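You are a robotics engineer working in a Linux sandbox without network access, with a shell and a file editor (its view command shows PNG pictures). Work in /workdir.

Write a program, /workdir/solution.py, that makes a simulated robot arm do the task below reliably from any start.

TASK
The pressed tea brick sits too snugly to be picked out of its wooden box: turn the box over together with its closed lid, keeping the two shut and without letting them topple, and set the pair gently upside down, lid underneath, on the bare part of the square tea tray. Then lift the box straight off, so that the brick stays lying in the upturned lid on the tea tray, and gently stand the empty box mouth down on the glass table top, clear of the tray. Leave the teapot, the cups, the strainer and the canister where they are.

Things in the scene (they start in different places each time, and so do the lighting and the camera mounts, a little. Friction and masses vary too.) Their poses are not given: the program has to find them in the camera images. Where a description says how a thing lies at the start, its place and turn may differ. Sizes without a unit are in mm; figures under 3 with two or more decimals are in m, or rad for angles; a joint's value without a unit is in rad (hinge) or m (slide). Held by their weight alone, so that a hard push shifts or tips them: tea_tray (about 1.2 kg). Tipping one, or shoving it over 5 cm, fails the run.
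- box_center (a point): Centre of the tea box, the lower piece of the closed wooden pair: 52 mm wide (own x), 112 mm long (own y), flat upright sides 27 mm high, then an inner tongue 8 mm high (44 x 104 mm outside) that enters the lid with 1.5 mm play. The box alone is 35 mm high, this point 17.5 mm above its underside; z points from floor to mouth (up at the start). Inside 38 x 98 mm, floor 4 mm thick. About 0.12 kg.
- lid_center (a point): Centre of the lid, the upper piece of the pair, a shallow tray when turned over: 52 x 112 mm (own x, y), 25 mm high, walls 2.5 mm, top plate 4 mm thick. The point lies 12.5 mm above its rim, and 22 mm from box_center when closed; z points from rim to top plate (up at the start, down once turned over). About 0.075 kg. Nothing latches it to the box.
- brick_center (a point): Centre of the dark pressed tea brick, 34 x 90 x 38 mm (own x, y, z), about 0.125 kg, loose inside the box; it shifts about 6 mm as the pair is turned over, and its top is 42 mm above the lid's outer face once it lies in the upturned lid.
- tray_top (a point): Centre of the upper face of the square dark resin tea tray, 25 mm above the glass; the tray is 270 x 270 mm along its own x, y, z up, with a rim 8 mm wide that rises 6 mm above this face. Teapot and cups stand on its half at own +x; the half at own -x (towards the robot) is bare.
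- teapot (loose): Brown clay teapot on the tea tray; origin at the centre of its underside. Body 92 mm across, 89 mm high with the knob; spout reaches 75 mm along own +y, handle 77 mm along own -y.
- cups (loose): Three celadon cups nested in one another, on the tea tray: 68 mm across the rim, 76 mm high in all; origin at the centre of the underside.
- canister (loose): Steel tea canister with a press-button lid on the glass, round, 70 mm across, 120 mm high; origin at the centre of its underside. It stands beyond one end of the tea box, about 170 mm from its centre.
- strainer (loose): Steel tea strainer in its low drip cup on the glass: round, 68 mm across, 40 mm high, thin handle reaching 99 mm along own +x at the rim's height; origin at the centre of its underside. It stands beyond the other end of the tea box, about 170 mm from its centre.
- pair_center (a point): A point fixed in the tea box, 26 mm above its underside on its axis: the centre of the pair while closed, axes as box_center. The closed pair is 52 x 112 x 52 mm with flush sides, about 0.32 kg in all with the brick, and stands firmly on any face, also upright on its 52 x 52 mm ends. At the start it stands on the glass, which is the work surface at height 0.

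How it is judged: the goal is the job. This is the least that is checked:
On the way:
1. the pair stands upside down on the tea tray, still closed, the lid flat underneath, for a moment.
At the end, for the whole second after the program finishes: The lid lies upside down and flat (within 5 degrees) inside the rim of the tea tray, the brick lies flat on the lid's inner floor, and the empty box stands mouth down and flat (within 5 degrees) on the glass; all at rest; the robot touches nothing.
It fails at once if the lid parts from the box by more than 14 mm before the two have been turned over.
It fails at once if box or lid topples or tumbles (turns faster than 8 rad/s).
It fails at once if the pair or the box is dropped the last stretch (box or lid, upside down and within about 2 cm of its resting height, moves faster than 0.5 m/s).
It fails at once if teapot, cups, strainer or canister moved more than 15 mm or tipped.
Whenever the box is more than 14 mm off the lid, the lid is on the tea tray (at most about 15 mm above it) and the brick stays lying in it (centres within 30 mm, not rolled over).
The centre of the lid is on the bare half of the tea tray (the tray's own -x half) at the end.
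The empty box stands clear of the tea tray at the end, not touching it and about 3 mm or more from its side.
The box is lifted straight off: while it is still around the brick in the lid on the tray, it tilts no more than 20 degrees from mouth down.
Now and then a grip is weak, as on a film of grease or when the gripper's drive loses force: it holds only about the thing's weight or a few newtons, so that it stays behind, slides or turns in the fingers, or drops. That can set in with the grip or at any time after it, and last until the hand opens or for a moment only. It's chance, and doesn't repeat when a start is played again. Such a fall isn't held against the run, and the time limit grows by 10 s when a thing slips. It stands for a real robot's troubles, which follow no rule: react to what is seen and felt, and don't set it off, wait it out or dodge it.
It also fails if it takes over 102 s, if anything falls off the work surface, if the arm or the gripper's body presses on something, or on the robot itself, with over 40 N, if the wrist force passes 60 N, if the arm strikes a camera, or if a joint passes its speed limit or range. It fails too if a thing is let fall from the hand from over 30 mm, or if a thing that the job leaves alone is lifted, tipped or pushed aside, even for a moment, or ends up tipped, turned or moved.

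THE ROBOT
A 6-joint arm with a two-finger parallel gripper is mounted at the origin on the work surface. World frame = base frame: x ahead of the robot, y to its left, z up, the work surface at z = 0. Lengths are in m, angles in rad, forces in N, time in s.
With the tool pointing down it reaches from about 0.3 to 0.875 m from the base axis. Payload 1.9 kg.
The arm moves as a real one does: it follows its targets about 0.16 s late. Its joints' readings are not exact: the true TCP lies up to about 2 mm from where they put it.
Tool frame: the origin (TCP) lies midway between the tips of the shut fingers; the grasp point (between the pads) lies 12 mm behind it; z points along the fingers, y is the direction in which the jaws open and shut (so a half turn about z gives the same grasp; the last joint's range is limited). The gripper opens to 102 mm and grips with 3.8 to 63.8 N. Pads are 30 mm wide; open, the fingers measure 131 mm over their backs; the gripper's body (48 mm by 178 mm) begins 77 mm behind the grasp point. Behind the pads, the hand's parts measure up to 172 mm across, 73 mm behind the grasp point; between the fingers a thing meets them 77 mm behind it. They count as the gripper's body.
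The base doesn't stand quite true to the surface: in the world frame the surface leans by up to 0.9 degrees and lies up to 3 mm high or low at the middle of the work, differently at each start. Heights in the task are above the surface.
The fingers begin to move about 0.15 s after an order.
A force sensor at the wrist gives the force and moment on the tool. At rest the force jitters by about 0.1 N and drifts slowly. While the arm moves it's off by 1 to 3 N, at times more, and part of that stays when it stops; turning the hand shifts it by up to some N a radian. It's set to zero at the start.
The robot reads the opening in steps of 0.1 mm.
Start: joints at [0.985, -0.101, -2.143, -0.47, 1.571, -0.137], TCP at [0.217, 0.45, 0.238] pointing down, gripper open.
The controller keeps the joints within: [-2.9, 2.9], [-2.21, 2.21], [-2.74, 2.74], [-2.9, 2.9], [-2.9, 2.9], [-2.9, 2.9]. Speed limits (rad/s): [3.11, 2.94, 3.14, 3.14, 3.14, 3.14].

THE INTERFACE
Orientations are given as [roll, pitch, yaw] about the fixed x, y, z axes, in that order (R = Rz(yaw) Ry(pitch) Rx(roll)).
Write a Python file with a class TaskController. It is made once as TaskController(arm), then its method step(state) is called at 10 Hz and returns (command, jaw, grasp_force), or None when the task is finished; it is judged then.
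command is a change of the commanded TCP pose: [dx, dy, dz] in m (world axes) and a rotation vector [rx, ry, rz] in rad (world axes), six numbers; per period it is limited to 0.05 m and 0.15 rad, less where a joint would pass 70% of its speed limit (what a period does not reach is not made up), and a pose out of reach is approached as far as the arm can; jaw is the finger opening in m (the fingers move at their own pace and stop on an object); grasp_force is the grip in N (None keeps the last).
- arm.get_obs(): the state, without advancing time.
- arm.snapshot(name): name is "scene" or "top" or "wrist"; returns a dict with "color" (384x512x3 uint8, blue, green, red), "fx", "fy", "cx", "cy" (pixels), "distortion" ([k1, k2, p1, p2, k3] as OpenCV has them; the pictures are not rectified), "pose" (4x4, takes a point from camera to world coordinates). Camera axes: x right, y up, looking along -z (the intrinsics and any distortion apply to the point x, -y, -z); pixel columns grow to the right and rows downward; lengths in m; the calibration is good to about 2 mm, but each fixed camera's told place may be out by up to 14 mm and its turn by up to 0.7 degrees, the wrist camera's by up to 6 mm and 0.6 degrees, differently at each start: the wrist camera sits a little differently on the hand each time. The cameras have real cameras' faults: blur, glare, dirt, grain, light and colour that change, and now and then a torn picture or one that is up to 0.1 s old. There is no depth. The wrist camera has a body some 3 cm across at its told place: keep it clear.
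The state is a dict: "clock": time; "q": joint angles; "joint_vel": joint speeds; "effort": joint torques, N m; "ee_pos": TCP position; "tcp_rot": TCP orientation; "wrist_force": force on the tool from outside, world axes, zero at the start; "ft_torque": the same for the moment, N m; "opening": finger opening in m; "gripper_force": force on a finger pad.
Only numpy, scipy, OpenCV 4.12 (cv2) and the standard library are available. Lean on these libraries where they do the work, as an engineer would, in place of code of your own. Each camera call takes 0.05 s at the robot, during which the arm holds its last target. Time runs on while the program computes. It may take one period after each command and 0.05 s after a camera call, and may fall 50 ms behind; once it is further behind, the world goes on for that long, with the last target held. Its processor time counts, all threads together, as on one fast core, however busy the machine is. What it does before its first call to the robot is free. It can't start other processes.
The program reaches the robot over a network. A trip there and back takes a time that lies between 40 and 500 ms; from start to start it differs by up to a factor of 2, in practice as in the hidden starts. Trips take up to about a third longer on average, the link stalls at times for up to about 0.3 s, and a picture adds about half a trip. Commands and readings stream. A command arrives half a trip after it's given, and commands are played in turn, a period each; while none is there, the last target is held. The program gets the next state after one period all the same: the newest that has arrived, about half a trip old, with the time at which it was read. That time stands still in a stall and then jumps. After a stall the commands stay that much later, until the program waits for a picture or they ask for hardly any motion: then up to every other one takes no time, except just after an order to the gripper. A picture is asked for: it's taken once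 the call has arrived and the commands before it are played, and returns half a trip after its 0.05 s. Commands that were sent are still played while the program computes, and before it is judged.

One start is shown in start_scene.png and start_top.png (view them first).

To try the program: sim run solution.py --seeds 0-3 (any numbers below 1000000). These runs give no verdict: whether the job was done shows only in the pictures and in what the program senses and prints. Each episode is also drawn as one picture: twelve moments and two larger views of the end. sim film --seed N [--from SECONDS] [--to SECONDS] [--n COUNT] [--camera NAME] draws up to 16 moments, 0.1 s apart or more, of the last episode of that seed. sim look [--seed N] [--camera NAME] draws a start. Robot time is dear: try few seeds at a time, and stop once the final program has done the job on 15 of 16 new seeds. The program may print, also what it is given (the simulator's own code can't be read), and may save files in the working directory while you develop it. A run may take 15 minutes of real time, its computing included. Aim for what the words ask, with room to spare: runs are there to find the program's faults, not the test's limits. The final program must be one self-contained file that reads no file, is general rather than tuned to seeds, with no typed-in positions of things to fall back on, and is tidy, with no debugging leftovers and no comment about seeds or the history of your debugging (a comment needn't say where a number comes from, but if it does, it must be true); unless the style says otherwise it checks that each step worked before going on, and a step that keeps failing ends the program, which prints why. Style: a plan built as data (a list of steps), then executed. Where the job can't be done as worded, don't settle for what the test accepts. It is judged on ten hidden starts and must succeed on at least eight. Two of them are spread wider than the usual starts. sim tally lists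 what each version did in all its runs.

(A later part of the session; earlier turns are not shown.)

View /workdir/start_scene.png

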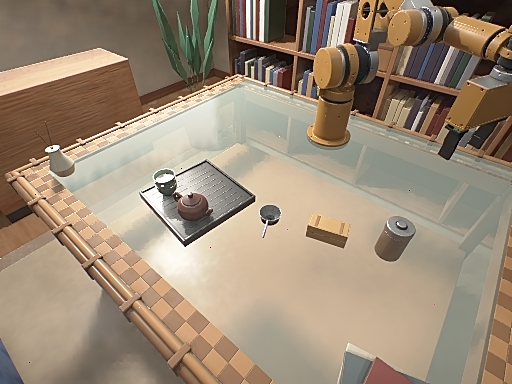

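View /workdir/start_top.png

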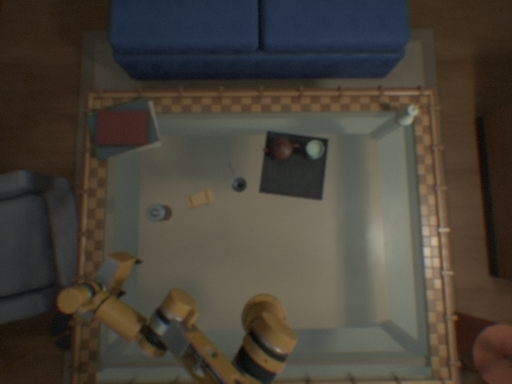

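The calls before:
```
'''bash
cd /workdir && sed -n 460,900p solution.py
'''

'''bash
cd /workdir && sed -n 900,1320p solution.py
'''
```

```text
    level, pitched = frame(pose * [1, 1, 1, 1, 0]), frame([0, 0, 0, 0, pose[4]])
    spread = [0.01, 0.01, 0.004 + 0.05 * tilt, tilt, tilt, 0.1]
    fit = fit_cuboid(view, level, transform(pitched, corners(piece)), WOODEN, spread)
    return Fit(fit.matrix @ pitched, fit.support)


def fit_held(view, piece, pose, resting, pitch_spread):
    """Find a piece between the pads, where it can only have slid and pitched from `pose`.

    `resting` gives a pose at the height at which the piece would touch the ground.
    """
    def fit(start):
        result = fit_cuboid(view, frame(start), corners(piece), WOODEN, [0.01, 0.001, 0.01, 0.01, pitch_spread, 0.01])
        pads = np.abs(np.linalg.solve(result.matrix, view.hand[0][:, 3])[:3])
        possible = (pads < np.array([piece.length, WIDTH, piece.height]) / 2 + FINGERTIP).all() \
            and result.matrix[2, 3] > resting(pose_of(result.matrix, pose))[2] - 0.007
        return result if possible else Fit(frame(pose), 0.0)

    def between_pads(places):
        return np.abs((places - pose[:2]) @ direction(pose[3] + np.pi / 2)) < 0.002

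    unmoved = fit(pose)
    if unmoved.support > CLOSE_FIT:
        return unmoved
    starts = [raised(pose, -drop) for drop in (-0.005, 0.006, 0.016, 0.03)]
    starts += [resting(offset(pose, pitch=turn * pitch_spread)) for turn in np.linspace(-6, 6, 9)]
    slid = max((fit(search(view, view.wood, corners(piece), start, 0.02, allowed=between_pads)[1]) for start in starts),
               key=lambda result: result.support)
    return slid if slid.support > unmoved.support + 0.15 else unmoved


def patch_colour(view, pose, along, across):
    """The log colour of a level patch at `pose`, mirrored to both its ends and both its sides."""
    points = np.array(list(product(np.linspace(*along, 5), np.linspace(*across, 5), [0])))
    points = transform(frame(pose), np.vstack([points * [x, y, 1] for x, y in product((-1, 1), repeat=2)]))
    return np.median(np.log(view.sample(view.project(points)[None])[0]), axis=0)


def shows_stripes(view, pair):
    """Whether the lying pair's upper face is the lid's, which has a dark stripe across each end."""
    stripes, inward, outward = (patch_colour(view, raised(pair, PAIR.height / 2), along, (0.003, 0.015)).mean()
                                for along in ((0.034, 0.039), (0.022, 0.028), (0.044, 0.047)))
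    return (inward + outward) / 2 - stripes > 0.07


def shows_hollow(view, box):
    """Whether the lying box's upper face has the steps of light and shade of its inside, not its smooth floor."""
    points = np.array(list(product(np.linspace(-0.044, 0.044, 45), np.linspace(-0.015, 0.015, 16), [0])))
    patch = np.log(view.sample(view.project(transform(frame(raised(box, BOX.height / 2)), points)).reshape(45, 16, 2)).mean(-1))
    return np.percentile(np.hypot(*np.gradient(patch)), 90) > 0.045


def shows_brick(view, lid):
    """Whether what is seen in the lid looks more like the tray beside it than like wood."""
    tray = raised(lid, -LID.height / 2)
    middle = patch_colour(view, raised(tray, BRICK_TOP), (0, 0.03), (0, 0.01))
    beside = patch_colour(view, tray, (0, 0.05), (0.036, 0.044))
    return (middle - beside) @ (WOODEN - DARK) < 0.3


# ------------------------------------------------------------------------------ world and planning

CLEARANCE = 0.007                       # of a carried piece above what lies below it
TRAVEL_HEIGHT, STANDOFF = 0.17, 0.075
BRICK_CLEARANCE = 0.012
STEP_UP = (0.018, 0.040)                # a carried piece rises while its gap to an obstacle is in this range

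# How far a route bows outwards and upwards, and the most margin it is credited with: falls must stay short.
Detour = namedtuple("Detour", "out up worth")
DETOURS = [Detour(0, 0, 1), Detour(-0.05, 0, 1), Detour(-0.1, 0, 1), Detour(0.05, 0, 1), Detour(0, 0.06, 0.4), Detour(0, 0.14, 0.3)]

# Where the hand holds a piece, as arguments of offset(). The first three span the seam.
FROM_LID = [(0, 0.003, np.radians(-lean)) for lean in (45, 34, 23)]
FROM_FLOOR = (0, -0.002, np.radians(-135))
FROM_ABOVE = (0, -0.002, 0)
BOX_ALONE = (0, -0.013, -LID_DOWN)
BOX_OF_PAIR = (0, BOX_ALONE[1] + (BOX.height - PAIR.height) / 2, -LID_DOWN)

Step = namedtuple("Step", "what action arguments", defaults=[()])
Choice = namedtuple("Choice", "margin option")
AMPLE, SCANT = 0.7, 0.15                # margins: no need to look further, and too little to try


@dataclass
class World:
    """What the program knows of the scene."""
    tray: np.ndarray = None
    piece: Piece = PAIR                 # what is being handled,
    pose: np.ndarray = None             # where it is
    grasp: tuple = None                 # and where the hand holds it, if it does
    lid: np.ndarray = None              # the lid's pose, once it lies on the tray
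    posts: list = field(default_factory=lambda: [(0, 0, 0.075, 0.36)])      # x, y, radius, top; first the arm's base
    levels: list = field(default_factory=list)                              # x, y, height of the glass, error

    def glass(self, places):
        """The height of the glass: a nearly level plane through the measured points."""
        x, y, z, error = np.transpose(self.levels)
        rows = np.vstack([np.c_[np.ones_like(x), x - x.mean(), y - y.mean()] / error[:, None], np.eye(3)[1:] / 0.008])
        plane = np.linalg.lstsq(rows, np.r_[z / error, 0, 0], rcond=None)[0]
        return plane[0] + (places[..., :2] - [x.mean(), y.mean()]) @ plane[1:]

    def tray_gaps(self, piece, poses):
        """How far a piece is outside the tray, and how far inside its rim."""
        outside, inside = rectangle_gaps(piece, poses, self.tray, TRAY_HALF)
        return outside, inside - RIM_WIDTH

    def lid_gap(self, poses):
        if self.lid is None:
            return np.full(poses.shape[:-1], np.inf)
        return rectangle_gaps(BOX, poses, self.lid, [LID.length / 2, WIDTH / 2])[0]

    def at_height(self, piece, poses, floor):
        placed = np.array(poses, float)
        placed[..., 2] = self.glass(placed) + floor + half_extent(piece, placed[..., 4])[1]
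        return placed

    def resting(self, piece, poses):
        """The poses at the height at which the piece touches glass or tray, or sits in the lid."""
        floor = np.where(self.tray_gaps(piece, poses)[1] > -RIM_WIDTH, TRAY_FACE, 0.0)
        return self.at_height(piece, poses, floor + (self.lid_gap(poses) < -WIDTH / 2) * (LID.height - BOX.tongue))

    def carried(self, piece, poses):
        """The poses at the height at which the piece clears glass, tray and brick."""
        outside, inside = self.tray_gaps(piece, poses)
        tray = np.interp(outside, STEP_UP, [TRAY_HEIGHT, 0]) - np.interp(inside, [0.004, 0.012], [0, RIM_HEIGHT])
        brick = np.interp(self.lid_gap(poses), STEP_UP, [TRAY_FACE + BRICK_TOP + BRICK_CLEARANCE - CLEARANCE, 0])
        return self.at_height(piece, poses, np.maximum(tray, brick) + CLEARANCE)

    def note_rest(self, error):
        """Take the height at which the piece now rests as a measurement of the glass."""
        height = self.glass(self.pose) + self.pose[2] - self.resting(self.piece, self.pose)[2]
        self.levels.append((*self.pose[:2], height, error))

    def room(self, centres, radii):
        """The least distance of each set of balls from the things that must be left alone."""
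        posts = np.array(self.posts)
        beside = np.hypot(centres[..., :1] - posts[:, 0], centres[..., 1:2] - posts[:, 1]) - posts[:, 2]
        above = centres[..., 2:] - posts[:, 3]
        distance = np.hypot(np.maximum(beside, 0), np.maximum(above, 0)) + np.minimum(np.maximum(beside, above), 0)
        return (distance.min(-1) - radii).min(-1)

    def margin(self, piece, poses, grasp):
        """How safe it is to hold a piece at each pose: 0 at a contact or a joint's limit, 1 with ample room."""
        hands = offset(poses, *grasp)
        joints, wrist, link_root = solve_arm(hands)
        link = np.linspace(wrist, link_root, 3, axis=-2)
        hand = transform(frame(hands), HAND_BALLS[:, :3])
        return np.minimum.reduce([
            self.room(hand, HAND_BALLS[:, 3]) / 0.025,
            self.room(link, 0.06) / 0.03,
            self.room(transform(frame(poses), corners(piece)), 0.0) / 0.03,
            (link[..., 2].min(-1) - 0.06 - TRAY_HEIGHT) / 0.04,
            ((JOINT_LIMITS - np.abs(joints)) / [0.3, 0.3, 0.2, 0.3, 0.3, 0.4]).min(-1),
            (-joints[..., 2] - 0.2) / 0.4,                          # elbow not stretched
            (np.sin(joints[..., 4]) - 0.2) / 0.2])                  # wrist not singular

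    def route(self, piece, starts, goals, detour=DETOURS[0], count=12):
        """Carried poses from each start to its goal, round the arm's base."""
        poses = np.linspace(starts, goals, count)
        radius, angle = (np.linspace(measure(poses[0]), measure(poses[-1]), count)
                         for measure in (lambda pose: np.linalg.norm(pose[..., :2], axis=-1), azimuth))
        bow = np.sin(np.linspace(0, np.pi, count)).reshape(-1, *[1] * (poses.ndim - 2))
        poses[..., :2] = (radius + detour.out * bow)[..., None] * direction(angle)
        poses = self.carried(piece, poses)
        poses[..., 2] += detour.up * np.minimum(2 * bow, 1)
        return poses

    def route_margins(self, piece, starts, goals, grasp):
        """For each detour, the margin of the route from each start to its goal."""
        return np.array([np.minimum(self.margin(piece, self.route(piece, starts, goals, detour), grasp).min(0), detour.worth)
                         for detour in DETOURS])

    def route_margin(self, piece, starts, goals, grasp):
        return self.route_margins(piece, starts, goals, grasp).max(0)

    def best_route(self, start, goal):
        """The poses along which to carry the held piece: the first route that is about as safe as any."""
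        margins = self.route_margins(self.piece, start, goal, self.grasp)
        detour = DETOURS[np.argmax(margins > margins.max() - 0.1) if travel(start, goal) > 0.05 else 0]
        return self.route(self.piece, start, goal, detour, count=80)

    def take_margin(self, pose, grasp):
        """The margin of taking the piece at `pose`, from the hand's standoff on."""
        back = STANDOFF * frame(offset(pose, *grasp))[:3, 2]
        return self.margin(self.piece, np.linspace(pose, pose + [*back, 0, 0], 3), grasp).min()


def poses_of(places, headings, pitch):
    """Every place with every heading, counted so that the last joint stays in its range."""
    poses = np.array([(*place[:2], 0, heading, pitch) for place, heading in product(places, headings)])
    poses[:, 3] = wrap(poses[:, 3], azimuth(poses))
    return poses


def pitched(poses, pitch):
    return poses * [1, 1, 1, 1, 0] + [0, 0, 0, 0, pitch]


def grid(centre, radius, spacing):
    ticks = np.arange(-radius, radius + 1e-9, spacing)
    places = np.array(list(product(ticks, ticks))) + centre[:2]
    return places[on_table(places)]


def travel(starts, goals):
    """A measure of the way between poses, in metres."""
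    change = goals - starts
    return np.linalg.norm(change[..., :2], axis=-1) + 0.08 * np.abs(change[..., 3])


def choose(options, margins, costs):
    """The safest option; among those with ample room, the cheapest."""
    if not len(options):
        raise Hopeless("there is no free place within reach")
    best = np.argmax(np.minimum(margins, 1) - costs)
    return Choice(margins[best], options[best])


def insist(choice, what):
    if choice.margin < SCANT:
        raise Hopeless(f"there is no safe {what}")
    return choice.option


def ways_to_take(world, grasps):
    """Each grasp at each heading that leaves the piece as it lies, the preferable first."""
    turns = [0] if rest_pitch(world.pose[4]) == ON_END else [0, np.pi]
    poses = raised(poses_of([world.pose], world.pose[3] + np.array(turns), world.pose[4]), world.pose[2])
    ways = [Choice(world.take_margin(pose, grasp), (pose, grasp)) for grasp, pose in product(grasps, poses)]
    return sorted(ways, key=lambda way: -min(way.margin, AMPLE))


def choose_bed(world, start, side):
    """Where on the tray's bare half to lay the pair down, heading for the given side of the tray."""
    local = np.array(list(product((-0.066, -0.074, -0.082), np.linspace(-0.04, 0.04, 5), [0])))
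    headings = world.tray[3] + np.radians(90 * side + np.array([-10, 0, 10]))
    beds = world.resting(PAIR, poses_of(transform(frame(world.tray), local), headings, LID_DOWN))
    turning = world.route(PAIR, pitched(beds, ON_END), beds, count=5)
    margins = np.minimum.reduce([
        world.margin(PAIR, turning, FROM_FLOOR).min(0),
        world.margin(PAIR, beds, FROM_FLOOR),
        world.margin(PAIR, beds, BOX_OF_PAIR),
        (world.tray_gaps(PAIR, turning)[1].min(0) - 0.004) / 0.018])
    return choose(beds, margins, travel(start, beds))


def open_places(world, start, side, pitch):
    """Resting poses of the pair on the glass, at right angles to the way from the arm's base."""
    places = grid(start, 0.36, 0.04)
    poses = np.c_[places, 0 * places[:, 0], azimuth(places) + side * np.pi / 2, 0 * places[:, 0] + pitch]
    return world.resting(PAIR, poses[world.tray_gaps(PAIR, poses)[0] > STEP_UP[1] + 0.01])


def choose_stand(world, start, grasp, side, upright):
    """Where on the glass the pair is on end, on its way from `start` to `upright` over the tray."""
    stands = open_places(world, start, side, ON_END)
    swing = [world.margin(PAIR, stands, way) for way in np.linspace(grasp, FROM_FLOOR, 5)]
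    margins = np.minimum.reduce([*swing, world.room(stands[:, None, :3] * [1, 1, 0], 0.0) / (0.8 * PAIR.length)])
    costs = 1.3 * travel(start, stands) + travel(stands, upright)
    kept = np.argsort(costs - np.minimum(margins, 1))[:25]
    margins = np.minimum.reduce([margins[kept], world.route_margin(PAIR, start, stands[kept], grasp),
                                 world.route_margin(PAIR, stands[kept], upright, FROM_FLOOR)])
    return choose(stands[kept], margins, costs[kept])


def choose_turning(world):
    """How to take the pair, where to stand it and where to lay it down."""
    best = Choice(-np.inf, None)
    for way in ways_to_take(world, FROM_LID if rest_pitch(world.pose[4]) == LID_UP else [FROM_FLOOR]):
        start, grasp = way.option
        for side in np.copysign(1, start[3] - azimuth(start)) * np.array([1, -1]):
            if best.margin < min(way.margin, AMPLE):
                bed = choose_bed(world, start, side)
                stand = choose_stand(world, start, grasp, side, pitched(bed.option, ON_END))
                margin = min(way.margin, bed.margin, stand.margin)
                if margin > best.margin:
                    best = Choice(margin, (start, grasp, stand.option, bed.option))
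    return best


def choose_shift(world):
    """How to take the pair from above, and where to move it so that the hand has room to lean."""
    margin, (start, grasp) = ways_to_take(world, [FROM_ABOVE])[0]
    places = open_places(world, start, np.copysign(1, start[3] - azimuth(start)), LID_UP)
    margins = np.minimum.reduce([world.margin(PAIR, places, FROM_LID[0]), world.route_margin(PAIR, start, places, grasp),
                                 world.margin(PAIR, world.resting(PAIR, pitched(places, ON_END)), FROM_LID[0])])
    place = choose(places, np.minimum(margins, margin), travel(start, places))
    return Choice(place.margin, (start, place.option))


def choose_box_place(world, start):
    """Where on the glass to stand the empty box."""
    places = poses_of(grid(start, 0.36, 0.02), [start[3]], LID_DOWN)
    places = places[world.tray_gaps(BOX, places)[0] > STEP_UP[1] + 0.005]
    margins = world.margin(BOX, world.resting(BOX, places), BOX_ALONE)
    kept = np.argsort(travel(start, places) - np.minimum(margins, 1))[:200:4]
    margins = np.minimum(margins[kept], world.route_margin(BOX, start, places[kept], BOX_ALONE))
    return insist(choose(places[kept], margins, travel(start, places[kept])), "place for the box")


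def choose_refuge(world):
    """The nearest pose in which the held piece can rest."""
    here = pitched(world.pose, rest_pitch(world.pose[4]))
    if world.piece is BOX and world.lid_gap(here) < STEP_UP[0]:
        in_lid = np.linalg.norm(here[:2] - world.lid[:2]) < 0.006
        return here if in_lid else choose_box_place(world, here)
    if max(world.tray_gaps(world.piece, here)) > 0.003:
        return here
    places = poses_of(grid(here, 0.12, 0.01), [here[3]], here[4])
    outside, inside = world.tray_gaps(world.piece, places)
    places = places[(outside > 0.03) | ((inside > 0.008) & (world.piece is PAIR))]
    margins = world.margin(world.piece, world.resting(world.piece, places), world.grasp)
    return choose(places, margins, 5 * travel(here, places)).option


def rest_pitch(pitch):
    """The pitch into which a piece would fall from standing on an edge."""
    if abs(pitch - ON_END) < np.arctan2(PAIR.height, PAIR.length):
        return ON_END
    return LID_UP if pitch < ON_END else LID_DOWN


def box_of(pair):
    return offset(pair, up=(BOX.height - PAIR.height) / 2)


def lid_of(pair):
    return offset(pair, up=(PAIR.height - LID.height) / 2)


def on_bare_half(world, pose):
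    along = (pose[:2] - world.tray[:2]) @ direction(world.tray[3])
    return along < -WIDTH / 2 and world.tray_gaps(PAIR, pose)[1] > 0.002


def box_is_placed(world):
    return world.tray_gaps(BOX, world.pose)[0] > 0.012


def find_fallen(view, world):
    """The best fit of the piece near its last place, on whatever it may have come to rest."""
    def over_tray(places):
        return np.abs((places - world.tray[:2]) @ direction(world.tray[3] + np.array([0, np.pi / 2])).T).max(1) < TRAY_HALF

    def at_lid(places):
        return np.linalg.norm(places - world.lid[:2], axis=1) < 0.75 * WIDTH

    grounds = [(0, lambda places: ~over_tray(places))]
    if world.piece is PAIR:
        grounds += [(TRAY_FACE, over_tray)]
    else:
        grounds += [(TRAY_FACE, lambda places: over_tray(places) & ~at_lid(places))]
        if not shows_brick(view, world.lid):
            grounds += [(TRAY_FACE + floor, at_lid) for floor in (LID.height - BOX.tongue, BRICK_TOP)]
    tint = cv2.blur(view.wood[..., 2], (15, 15))
    fits = []
    for pitch, (floor, ground) in product((LID_UP, ON_END) if world.piece is PAIR else [LID_DOWN], grounds):
        start = world.at_height(world.piece, pitched(world.pose, pitch), floor)

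        def allowed(places):
            tops = np.c_[places, np.full(len(places), start[2] + half_extent(world.piece, pitch)[1])]
            return ground(places) & (map_coordinates(tint, view.project(tops).T[::-1], order=0) > 0.08)

        fits.append(fit_resting(view, world.piece, start, 0.14, range(-90, 90, 10), 0.1, allowed))
    return max(fits, key=lambda fit: fit.support)


SURVEY = [Step("calibrate the wrist camera", "calibrate"),
          Step("survey the table", "survey"),
          Step("look at the tray", "measure_tray"),
          Step("look at the pair", "measure_pair")]
RECOVERY = [Step("put down what is in the hand", "put_down"),
            Step("find the piece again", "find_again")]


def taking(name, pose, grasp):
    return [Step(f"move up to the {name}", "approach", (pose[3], grasp)),
            Step(f"reach for the {name}", "reach", (grasp,)),
            Step(f"grip the {name}", "grip"),
            Step(f"lift the {name}", "lift")]


def leaving(name):
    return [Step(f"set down the {name}", "set_down"), Step(f"let go of the {name}", "release")]


def plan_turning(world):
    """The steps that bring the pair upside down onto the tray, and its pose there."""
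    pitch, choice = rest_pitch(world.pose[4]), choose_turning(world)
    plan = []
    if pitch == LID_UP and choice.margin < AMPLE:
        shift = choose_shift(world)
        start, place = shift.option
        after = choose_turning(replace(world, pose=place))
        if min(shift.margin, after.margin) > choice.margin + SCANT:
            choice = after
            plan += [*taking("pair", start, FROM_ABOVE), Step("move the pair into the open", "carry", (place,)), *leaving("pair")]
    start, grasp, stand, bed = insist(choice, "way to turn the pair over")
    upright = pitched(bed, ON_END)
    plan += taking("pair", start, grasp)
    if pitch == LID_UP:
        plan += [Step("turn the pair on end", "carry", (stand,)),
                 *leaving("upright pair"),
                 Step("check that the pair stands", "check_standing"),
                 Step("swing round to the box's side", "reach", (FROM_FLOOR,)),
                 Step("grip the upright pair", "grip"),
                 Step("lift the upright pair", "lift")]
    elif pitch == LID_DOWN or world.route_margin(PAIR, start, upright, grasp) < min(choice.margin, AMPLE):
        plan += [Step("bring the pair into the open", "carry", (stand,))]
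    plan += [Step("carry the pair over the tray", "carry", (upright,)),
             Step("turn the pair lid down", "carry", (bed,)),
             *leaving("turned pair")]
    return plan, bed


def make_plan(world):
    """The steps that lead from the present state of the world to the end of the job."""
    checks = [Step("check the box", "check_box"), Step("check lid and brick", "check_lid")]
    if world.piece is PAIR:
        plan, bed = [], world.pose
        if rest_pitch(bed[4]) != LID_DOWN or not on_bare_half(world, bed):
            plan, bed = plan_turning(world)
        box = box_of(bed)
        plan += [Step("move up to the turned pair", "approach", (bed[3], BOX_OF_PAIR)),
                 Step("check that the pair lies lid down", "check_turned"),
                 Step("reach for the box", "reach", (BOX_OF_PAIR,)),
                 Step("grip the box", "grip"),
                 Step("lift the box off the lid", "lift_off")]
    elif box_is_placed(world):
        return checks
    else:
        box, grasp = insist(ways_to_take(world, [BOX_ALONE])[0], "way to take the box")
        plan = taking("box", box, grasp)
    return plan + [Step("carry the box to the glass", "carry", (choose_box_place(world, box),)), *leaving("box"), *checks]


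# ------------------------------------------------------------------------------------- execution

Pace = namedtuple("Pace", "speed turn_rate")
FREE, NEAR, LADEN, GENTLE = Pace(0.35, 1.3), Pace(0.11, 1.1), Pace(0.14, 0.8), Pace(0.05, 0.5)
JOINT_RATE, TOUCH_SPEED = 1.5, 0.004
```

```text
JOINT_RATE, TOUCH_SPEED = 1.5, 0.004
GRIP_FORCE, GRIP_OPENING = 22.0, 0.076
TOUCH_FORCE, SEAT_FORCE, BUMP_FORCE = 2.0, 10.0, 12.0
SLIDE_LIMIT = 0.006
TILT_LIMIT = {PAIR: np.radians(8), BOX: np.radians(12)}     # the box's pitch is hard to see from above
PITCH_SPREAD = {PAIR: 0.15, BOX: 0.06}
TRIES = 4
STAY = np.zeros(6)


def hand_matrix(state):
    return rigid(Rotation.from_euler("xyz", state["tcp_rot"]).as_matrix(), state["ee_pos"]) @ np.linalg.inv(HAND_TO_TOOL)


def lean_of(state):
    """The sine of the hand's pitch, or 0 if it is too upright for its load to bend the wrist much."""
    sine = -hand_matrix(state)[2, 0]
    return sine if abs(sine) > 0.33 else 0.0


def load_of(state):
    """The weight on the hand but for a tare; from the wrist's moment if possible, which is steadier than its force."""
    if lean_of(state):
        return -(state["ft_torque"] @ hand_matrix(state)[:3, 1]) / (lean_of(state) * SENSOR_LEVER)
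    return -state["wrist_force"][2]


class TaskController:
    """Executes the plans. An action is a generator that yields one command per period."""

    def __init__(self, arm):
        self.arm, self.world = arm, World()
        self.jaw = FULL_OPENING
        self.readings = deque(maxlen=10)
        self.program = self.run()
        self.state = None
        self.target, self.hand = np.eye(4), np.zeros(5)     # the commanded poses of tool and hand
        self.told_mount = self.mount = None     # the wrist camera in the hand's frame
        self.home = None
        self.view = self.scene_view = None      # the latest wrist picture, and the scene at the start
        self.guesses = []
        self.tare = 0.0

    def step(self, state):
        self.state = state
        if not self.readings or state["clock"] > self.readings[-1]["clock"]:
            self.readings.append(state)
        command = next(self.program, None)
        return None if command is None else (command, self.jaw, GRIP_FORCE)

    def run(self):
        self.target = hand_matrix(self.state) @ HAND_TO_TOOL
        self.home = self.hand = self.measured_hand()
        failures = Counter()
        try:
            while not (yield from self.execute(SURVEY, failures)):
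                self.world = World()
            while not (yield from self.execute(make_plan(self.world), failures)):
                while not (yield from self.execute(RECOVERY, failures)):
                    pass
            print(f"{self.state['clock']:.1f} s: done")
        except Hopeless as reason:
            print(f"{self.state['clock']:.1f} s: stopped, because {reason}")

    def execute(self, plan, failures):
        """Carry out the steps up to the first that fails; returns whether all of them worked."""
        for step in plan:
            try:
                yield from getattr(self, step.action)(*step.arguments)
            except Trouble as reason:
                print(f"{self.state['clock']:.1f} s: could not {step.what}: {reason}")
                failures[step.what] += 1
                if failures[step.what] >= TRIES:
                    raise Hopeless(f"the step '{step.what}' failed {TRIES} times") from reason
                return False
        return True

    # ---- motion

    def command(self, hand):
        """The command that takes the target to a hand pose."""
        target = frame(hand) @ HAND_TO_TOOL
        turn = Rotation.from_matrix(target[:3, :3] @ self.target[:3, :3].T).as_rotvec()
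        shift = target[:3, 3] - self.target[:3, 3]
        self.target, self.hand = target, hand
        return np.r_[shift, turn]

    def follow(self, waypoints, pace, watch=None):
        """Move the hand smoothly through the waypoints; `watch` is called every period."""
        points = np.vstack([self.hand, waypoints])
        path = np.vstack([np.linspace(a, b, 8, endpoint=False) for a, b in zip(points, points[1:])] + [points[-1]])
        change = np.diff(path, axis=0)
        durations = np.maximum.reduce([np.linalg.norm(change[:, :3], axis=1) / pace.speed,
                                       np.linalg.norm(change[:, 3:], axis=1) / pace.turn_rate,
                                       np.abs(np.diff(solve_arm(path)[0], axis=0)).max(1) / JOINT_RATE])
        times = np.r_[0, np.cumsum(durations + 1e-6)]
        ticks = np.arange(-1.5 * PERIOD, times[-1] + 2.5 * PERIOD, PERIOD)
        samples = np.transpose([np.interp(ticks, times, column) for column in path.T])
        start_force = self.force()
        for hand in np.vstack([uniform_filter1d(samples, 5, axis=0, mode="nearest")[:-1], points[-1]]):
            yield self.command(hand)
            if np.linalg.norm(self.force()) > np.linalg.norm(start_force) + BUMP_FORCE:
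                yield self.command(self.measured_hand())
                raise Trouble("the hand ran into something")
            if watch:
                watch()

    def settle(self):
        """Wait until the arm has come to rest at its target."""
        for _ in range(15):
            lag = np.linalg.norm(self.state["ee_pos"] - self.target[:3, 3])
            if lag < 0.003 and np.abs(self.state["joint_vel"]).max() < 0.025:
                return
            yield STAY
        self.target, self.hand = hand_matrix(self.state) @ HAND_TO_TOOL, self.measured_hand()
        if lag > 0.008:
            raise Trouble("the arm did not reach its target")

    def travel_to(self, hand):
        """Move the empty hand to a pose, over the things on the table if it is some way off."""
        hand = np.r_[hand[:3], wrap(hand[3], azimuth(hand)), hand[4]]
        if travel(self.hand, hand) < 0.1 and abs(hand[3] - self.hand[3]) < 0.2:
            yield from self.follow([hand], NEAR if self.hand[2] < TRAVEL_HEIGHT and hand[2] < TRAVEL_HEIGHT else FREE)
        else:
            above = [raised(end, max(TRAVEL_HEIGHT - end[2], 0)) for end in (self.hand, hand)]
            yield from self.follow([*above, hand], FREE)
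        yield from self.settle()

    def hover(self, place, height, heading):
        yield from self.travel_to(np.array([*place[:2], height, heading, 0]))

    def lower(self, gap):
        """Sink slowly through the expected gap and a little further; returns whether the ground was felt.

        A touch that comes early may be a tilted piece's edge, so then it takes enough force to press that level.
        """
        yield from self.settle()
        start, free = self.hand, self.force()[2]
        descent = np.arange(0, gap + 0.004, TOUCH_SPEED * PERIOD)[1:]
        for sunk in np.r_[descent, [descent[-1]] * 4]:
            yield self.command(raised(start, -sunk))
            if self.state["wrist_force"][2] - free > (TOUCH_FORCE if gap - sunk < 0.004 else SEAT_FORCE):
                lag = self.measured_hand()[2] - self.hand[2]
                yield self.command(raised(self.hand, np.clip(lag - 0.0005, 0, 0.003)))
                return True
        return False

    # ---- senses

    def measured_hand(self):
        return pose_of(hand_matrix(self.state), self.hand)

    def force(self):
        return np.median([reading["wrist_force"] for reading in self.readings][-3:], axis=0)

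    def load(self):
        return np.median([load_of(reading) for reading in self.readings][-3:])

    def holds_something(self):
        return abs(self.state["opening"] - WIDTH) < 0.005

    def watch_grip(self):
        if not self.holds_something():
            raise Trouble("it has left the fingers")
        if self.state["gripper_force"] < GRIP_FORCE / 2:
            raise Trouble("the grip has gone weak")

    def watch_load(self, start):
        """Watch for the piece's weight leaving the hand since the reading `start`."""
        self.watch_grip()
        readings = [reading for reading in self.readings if reading["clock"] >= start["clock"]]
        if len(readings) < 5:
            return
        lifts = [reading["wrist_force"][2] for reading in readings]
        lost = min(lifts[-3:]) - np.median(lifts[:-3]) > 0.7 * PAIR.weight
        if all(lean_of(reading) * lean_of(start) > 0 for reading in readings[-4:]):
            lost |= load_of(start) - max(map(load_of, readings[-4:])) > 0.25 * PAIR.weight
        if lost:
            raise Trouble("its weight has left the hand")

    def look(self):
        """Take a picture with the wrist camera."""
        shot = self.arm.snapshot("wrist")
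        hand = shot["pose"] @ np.linalg.inv(self.told_mount)
        self.view = View({**shot, "pose": hand @ self.mount}, (hand, self.state["opening"]))
        return self.view

    def see(self, what, find):
        """The matrix that `find` fits in a wrist picture; a poor picture is taken again."""
        for _ in range(2):
            fit = find(self.look())
            if fit.support > GOOD_FIT:
                return fit.matrix
        raise Trouble(f"the {what} is not seen where it should be")

    def see_resting(self, radius=0.015, turns=(0,)):
        """Measure the pose of the resting piece."""
        world = self.world
        matrix = self.see(world.piece.name, lambda view: fit_resting(view, world.piece, world.pose, radius, turns))
        world.pose = pitched(pose_of(matrix, world.pose), world.pose[4])

    def find_in_hand(self, view, expected, pitch_known=False):
        piece = self.world.piece
        spread = 0.01 if pitch_known else PITCH_SPREAD[piece]
        return fit_held(view, piece, expected, partial(self.world.resting, piece), spread)

    def see_held(self, pitch_known=False):
        """The held piece's pose, and the hand's."""
        hand = pose_of(self.look().hand[0], self.hand)
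        expected = self.held_pose(hand)
        fit = self.find_in_hand(self.view, expected, pitch_known)
        return pose_of(fit.matrix, expected) if fit.support > GOOD_FIT else expected, hand

    def held_pose(self, hand):
        along, up, pitch = self.world.grasp
        return offset(offset(hand, pitch=-pitch), -along, -up)

    def has_slipped(self):
        """Whether two pictures in a row show the piece moved in the hand; if so, the grasp is brought up to date."""
        world = self.world
        for _ in range(2):
            seen, hand = self.see_held()
            world.pose = self.held_pose(hand)
            turned = abs(seen[4] - world.pose[4]) > TILT_LIMIT[world.piece]
            if not turned and np.linalg.norm(seen[:3] - world.pose[:3]) < SLIDE_LIMIT:
                return False
        world.pose = seen if turned else pitched(seen, world.pose[4])
        world.grasp = offset_between(world.pose, hand)
        return True

    # ---- actions: finding the things

    def calibrate(self):
        yield from self.travel_to(self.home)
        shot, hand = self.arm.snapshot("wrist"), hand_matrix(self.state)
        fit = calibrate_wrist(View(shot, (hand, FULL_OPENING)))
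        if fit.support < CLOSE_FIT:
            self.home = self.home - [0.06, 0, 0, 0, 0]          # for another background on the next try
            raise Trouble("the fingers do not show clearly")
        self.told_mount = np.linalg.inv(hand) @ shot["pose"]
        self.mount = fit.matrix @ self.told_mount

    def survey(self):
        yield from self.settle()
        top, self.scene_view = View(self.arm.snapshot("top")), View(self.arm.snapshot("scene"))
        self.world.tray = spot_tray(top)
        self.guesses = spot_pair(top, self.scene_view, self.world.tray)

    def measure_tray(self):
        world = self.world
        yield from self.hover(world.tray, 0.32, world.tray[3])
        world.tray = pitched(pose_of(self.see("tray", lambda view: fit_tray(view, world.tray)), world.tray), 0)
        world.levels.append((*world.tray[:2], world.tray[2] - TRAY_HEIGHT, 0.002))
        pot, cups = spot_tea_set(self.view, world.tray)
        spout = (TEAPOT_SPOUT - 0.02) * direction(world.tray[3] + np.pi / 2)
        world.posts += [(*cups[:2], CUPS.radius, TRAY_FACE + CUPS.height),
                        (*pot[:2], TEAPOT.radius, TRAY_FACE + 0.6 * TEAPOT.height),
                        (*pot[:2], 0.75 * TEAPOT.radius, TRAY_FACE + TEAPOT.height),
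                        *[(*(pot[:2] + side * spout), 0.025, TRAY_FACE + 0.8 * TEAPOT.height) for side in (1, -1)]]

    def measure_pair(self):
        world = self.world
        for guess in self.guesses:
            world.pose = guess
            yield from self.hover(guess, 0.25, aligned(guess[3] + np.pi / 2, azimuth(guess)))
            with suppress(Trouble):
                self.see_resting(0.05, (-6, 0, 6))
                break
        else:
            raise Trouble("it is at none of the places that looked like it")
        world.note_rest(0.004)
        canister, strainer = spot_neighbours([self.scene_view, self.view], world.pose)
        handle = spot_handle(self.view, strainer)
        world.posts += [(*canister[:2], *CANISTER), (*strainer[:2], *STRAINER),
                        (*(strainer[:2] + (STRAINER_HANDLE - 0.025) * handle), 0.025, STRAINER.height)]

    # ---- actions: handling

    def approach(self, heading, grasp):
        world = self.world
        world.pose[3] = aligned(world.pose[3], heading)
        self.jaw = GRIP_OPENING
        yield from self.travel_to(offset(offset(world.pose, *grasp), up=STANDOFF))
        self.see_resting()

    def reach(self, grasp):
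        yield from self.follow([offset(self.world.pose, *grasp)], NEAR)
        yield from self.settle()

    def grip(self):
        world = self.world
        self.tare = self.load()
        world.grasp = offset_between(world.pose, self.hand)
        for spare in (0.012, 0.007, 0.004, 0.002, 0, -0.002):       # the pads meet the piece slowly
            self.jaw = WIDTH + spare
            yield STAY
        self.jaw = WIDTH - 0.02
        for _ in range(12):
            yield STAY
            if self.holds_something() and self.state["gripper_force"] > 0.8 * GRIP_FORCE:
                break
        self.watch_grip()
        seen, hand = self.see_held(pitch_known=True)
        world.grasp = offset_between(pitched((seen + world.pose) / 2, world.pose[4]), hand)
        world.pose = self.held_pose(hand)
        if abs(world.pose[2] - world.resting(world.piece, world.pose)[2]) < 0.008:
            world.note_rest(0.0015)

    def lift(self):
        """Straight up: the pair just off the ground, the box until it clears what it stood on."""
        world = self.world
        clear = world.carried(BOX, world.pose)[2] - world.pose[2] if world.piece is BOX else 0
        yield from self.follow([raised(self.hand, max(clear, CLEARANCE))], GENTLE, self.watch_grip)
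        yield from self.settle()
        self.watch_grip()
        load = self.load() - self.tare
        if abs(load - world.piece.weight) > (0.25 if lean_of(self.state) else 0.5) * PAIR.weight:
            raise Trouble(f"the hand bears {load:.1f} N instead of {world.piece.weight} N")
        if world.piece is BOX and self.has_slipped():
            raise Trouble("it has slid in the fingers")

    def lift_off(self):
        """From here on the box alone is the piece."""
        world = self.world
        hand = offset(world.pose, *world.grasp)
        world.piece, world.lid, world.pose = BOX, lid_of(world.pose), box_of(world.pose)
        world.grasp = offset_between(world.pose, hand)
        yield from self.lift()

    def carry(self, goal):
        """Carry the piece to just above `goal`, with a look at it there and before it crosses onto the tray."""
        world = self.world
        poses = world.best_route(self.held_pose(self.hand), goal)
        outside = world.tray_gaps(world.piece, poses)[0] > STEP_UP[0]
        for leg in np.split(poses, np.flatnonzero(outside[:-1] & ~outside[1:]) + 1):
            yield from self.follow(offset(leg, *world.grasp), LADEN, partial(self.watch_load, self.state))
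            yield from self.settle()
            self.watch_grip()
            if self.has_slipped():
                raise Trouble("it has slid in the fingers")

    def set_down(self):
        """Lower the piece until it rests, and level it for as long as it is tilted."""
        world = self.world
        for _ in range(TRIES):
            level = world.resting(world.piece, pitched(world.pose, rest_pitch(world.pose[4])))
            if abs(world.pose[4] - level[4]) > TILT_LIMIT[PAIR] / 2:
                poses = raised(world.resting(world.piece, np.linspace(world.pose, level, 10)), CLEARANCE / 2)
                yield from self.follow(offset(poses, *world.grasp), GENTLE)
            gap = self.held_pose(self.hand)[2] - level[2]
            if gap > 1.5 * CLEARANCE:
                yield from self.follow([raised(self.hand, CLEARANCE - gap)], GENTLE)
            touched = yield from self.lower(np.clip(gap, 0, 1.5 * CLEARANCE))
            yield from self.settle()
            if not self.holds_something():
                raise Trouble("it has left the fingers")
            slipped = self.has_slipped()
            if (touched or slipped) and abs(world.pose[4] - level[4]) < TILT_LIMIT[world.piece]:
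                world.pose = pitched(world.pose, level[4])
                if abs(world.pose[2] - level[2]) < CLEARANCE:
                    world.note_rest(0.0015)
                if touched or world.pose[2] - level[2] < CLEARANCE / 2:
                    return
        raise Trouble("it does not come to rest flat")

    def release(self):
        self.jaw, self.world.grasp = GRIP_OPENING, None
        for _ in range(20):
            yield STAY
            if self.state["opening"] > GRIP_OPENING - 0.006:
                return
        raise Trouble("the fingers did not open")

    # ---- actions: checks

    def check_standing(self):
        yield from self.settle()
        expected = self.world.pose
        seen = pose_of(self.see("pair", lambda view: self.find_in_hand(view, expected)), expected)
        if np.linalg.norm(seen[:3] - expected[:3]) > 2 * SLIDE_LIMIT or abs(seen[4] - ON_END) > TILT_LIMIT[PAIR]:
            raise Trouble("it has moved since it was let go")

    def check_turned(self):
        if shows_stripes(self.view, self.world.pose) or not on_bare_half(self.world, self.world.pose):
            raise Trouble("it does not lie lid down on the bare half of the tray")
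        yield STAY

    def check_box(self):
        yield from self.hover(self.world.pose, 0.15, self.hand[3])
        self.see_resting()
        if not box_is_placed(self.world):
            raise Trouble("it does not stand clear of the tray")
        if shows_hollow(self.view, self.world.pose):
            raise Hopeless("the box seems to have fallen mouth up, and the program cannot turn the empty box")

    def check_lid(self):
        world = self.world
        yield from self.hover(world.lid, 0.17, world.lid[3])
        with suppress(Trouble):
            lid = pose_of(self.see("lid", lambda view: fit_resting(view, LID, world.lid, 0.03, (-8, 0, 8))), world.lid)
            if on_bare_half(world, lid) and shows_brick(self.view, lid):
                return
        raise Hopeless("the brick is not seen in the lid on the bare half of the tray")

    # ---- actions: recovery

    def put_down(self):
        """If the piece is still between the pads, bring it to rest at the nearest place and let go."""
        for _ in range(2):
            try:
                yield from self.bring_to_rest()
                break
            except Trouble as reason:
                print(f"{self.state['clock']:.1f} s: while putting it down, {reason}")
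        yield from self.release()

    def bring_to_rest(self):
        world = self.world
        yield from self.settle()
        if world.grasp is None:
            return
```

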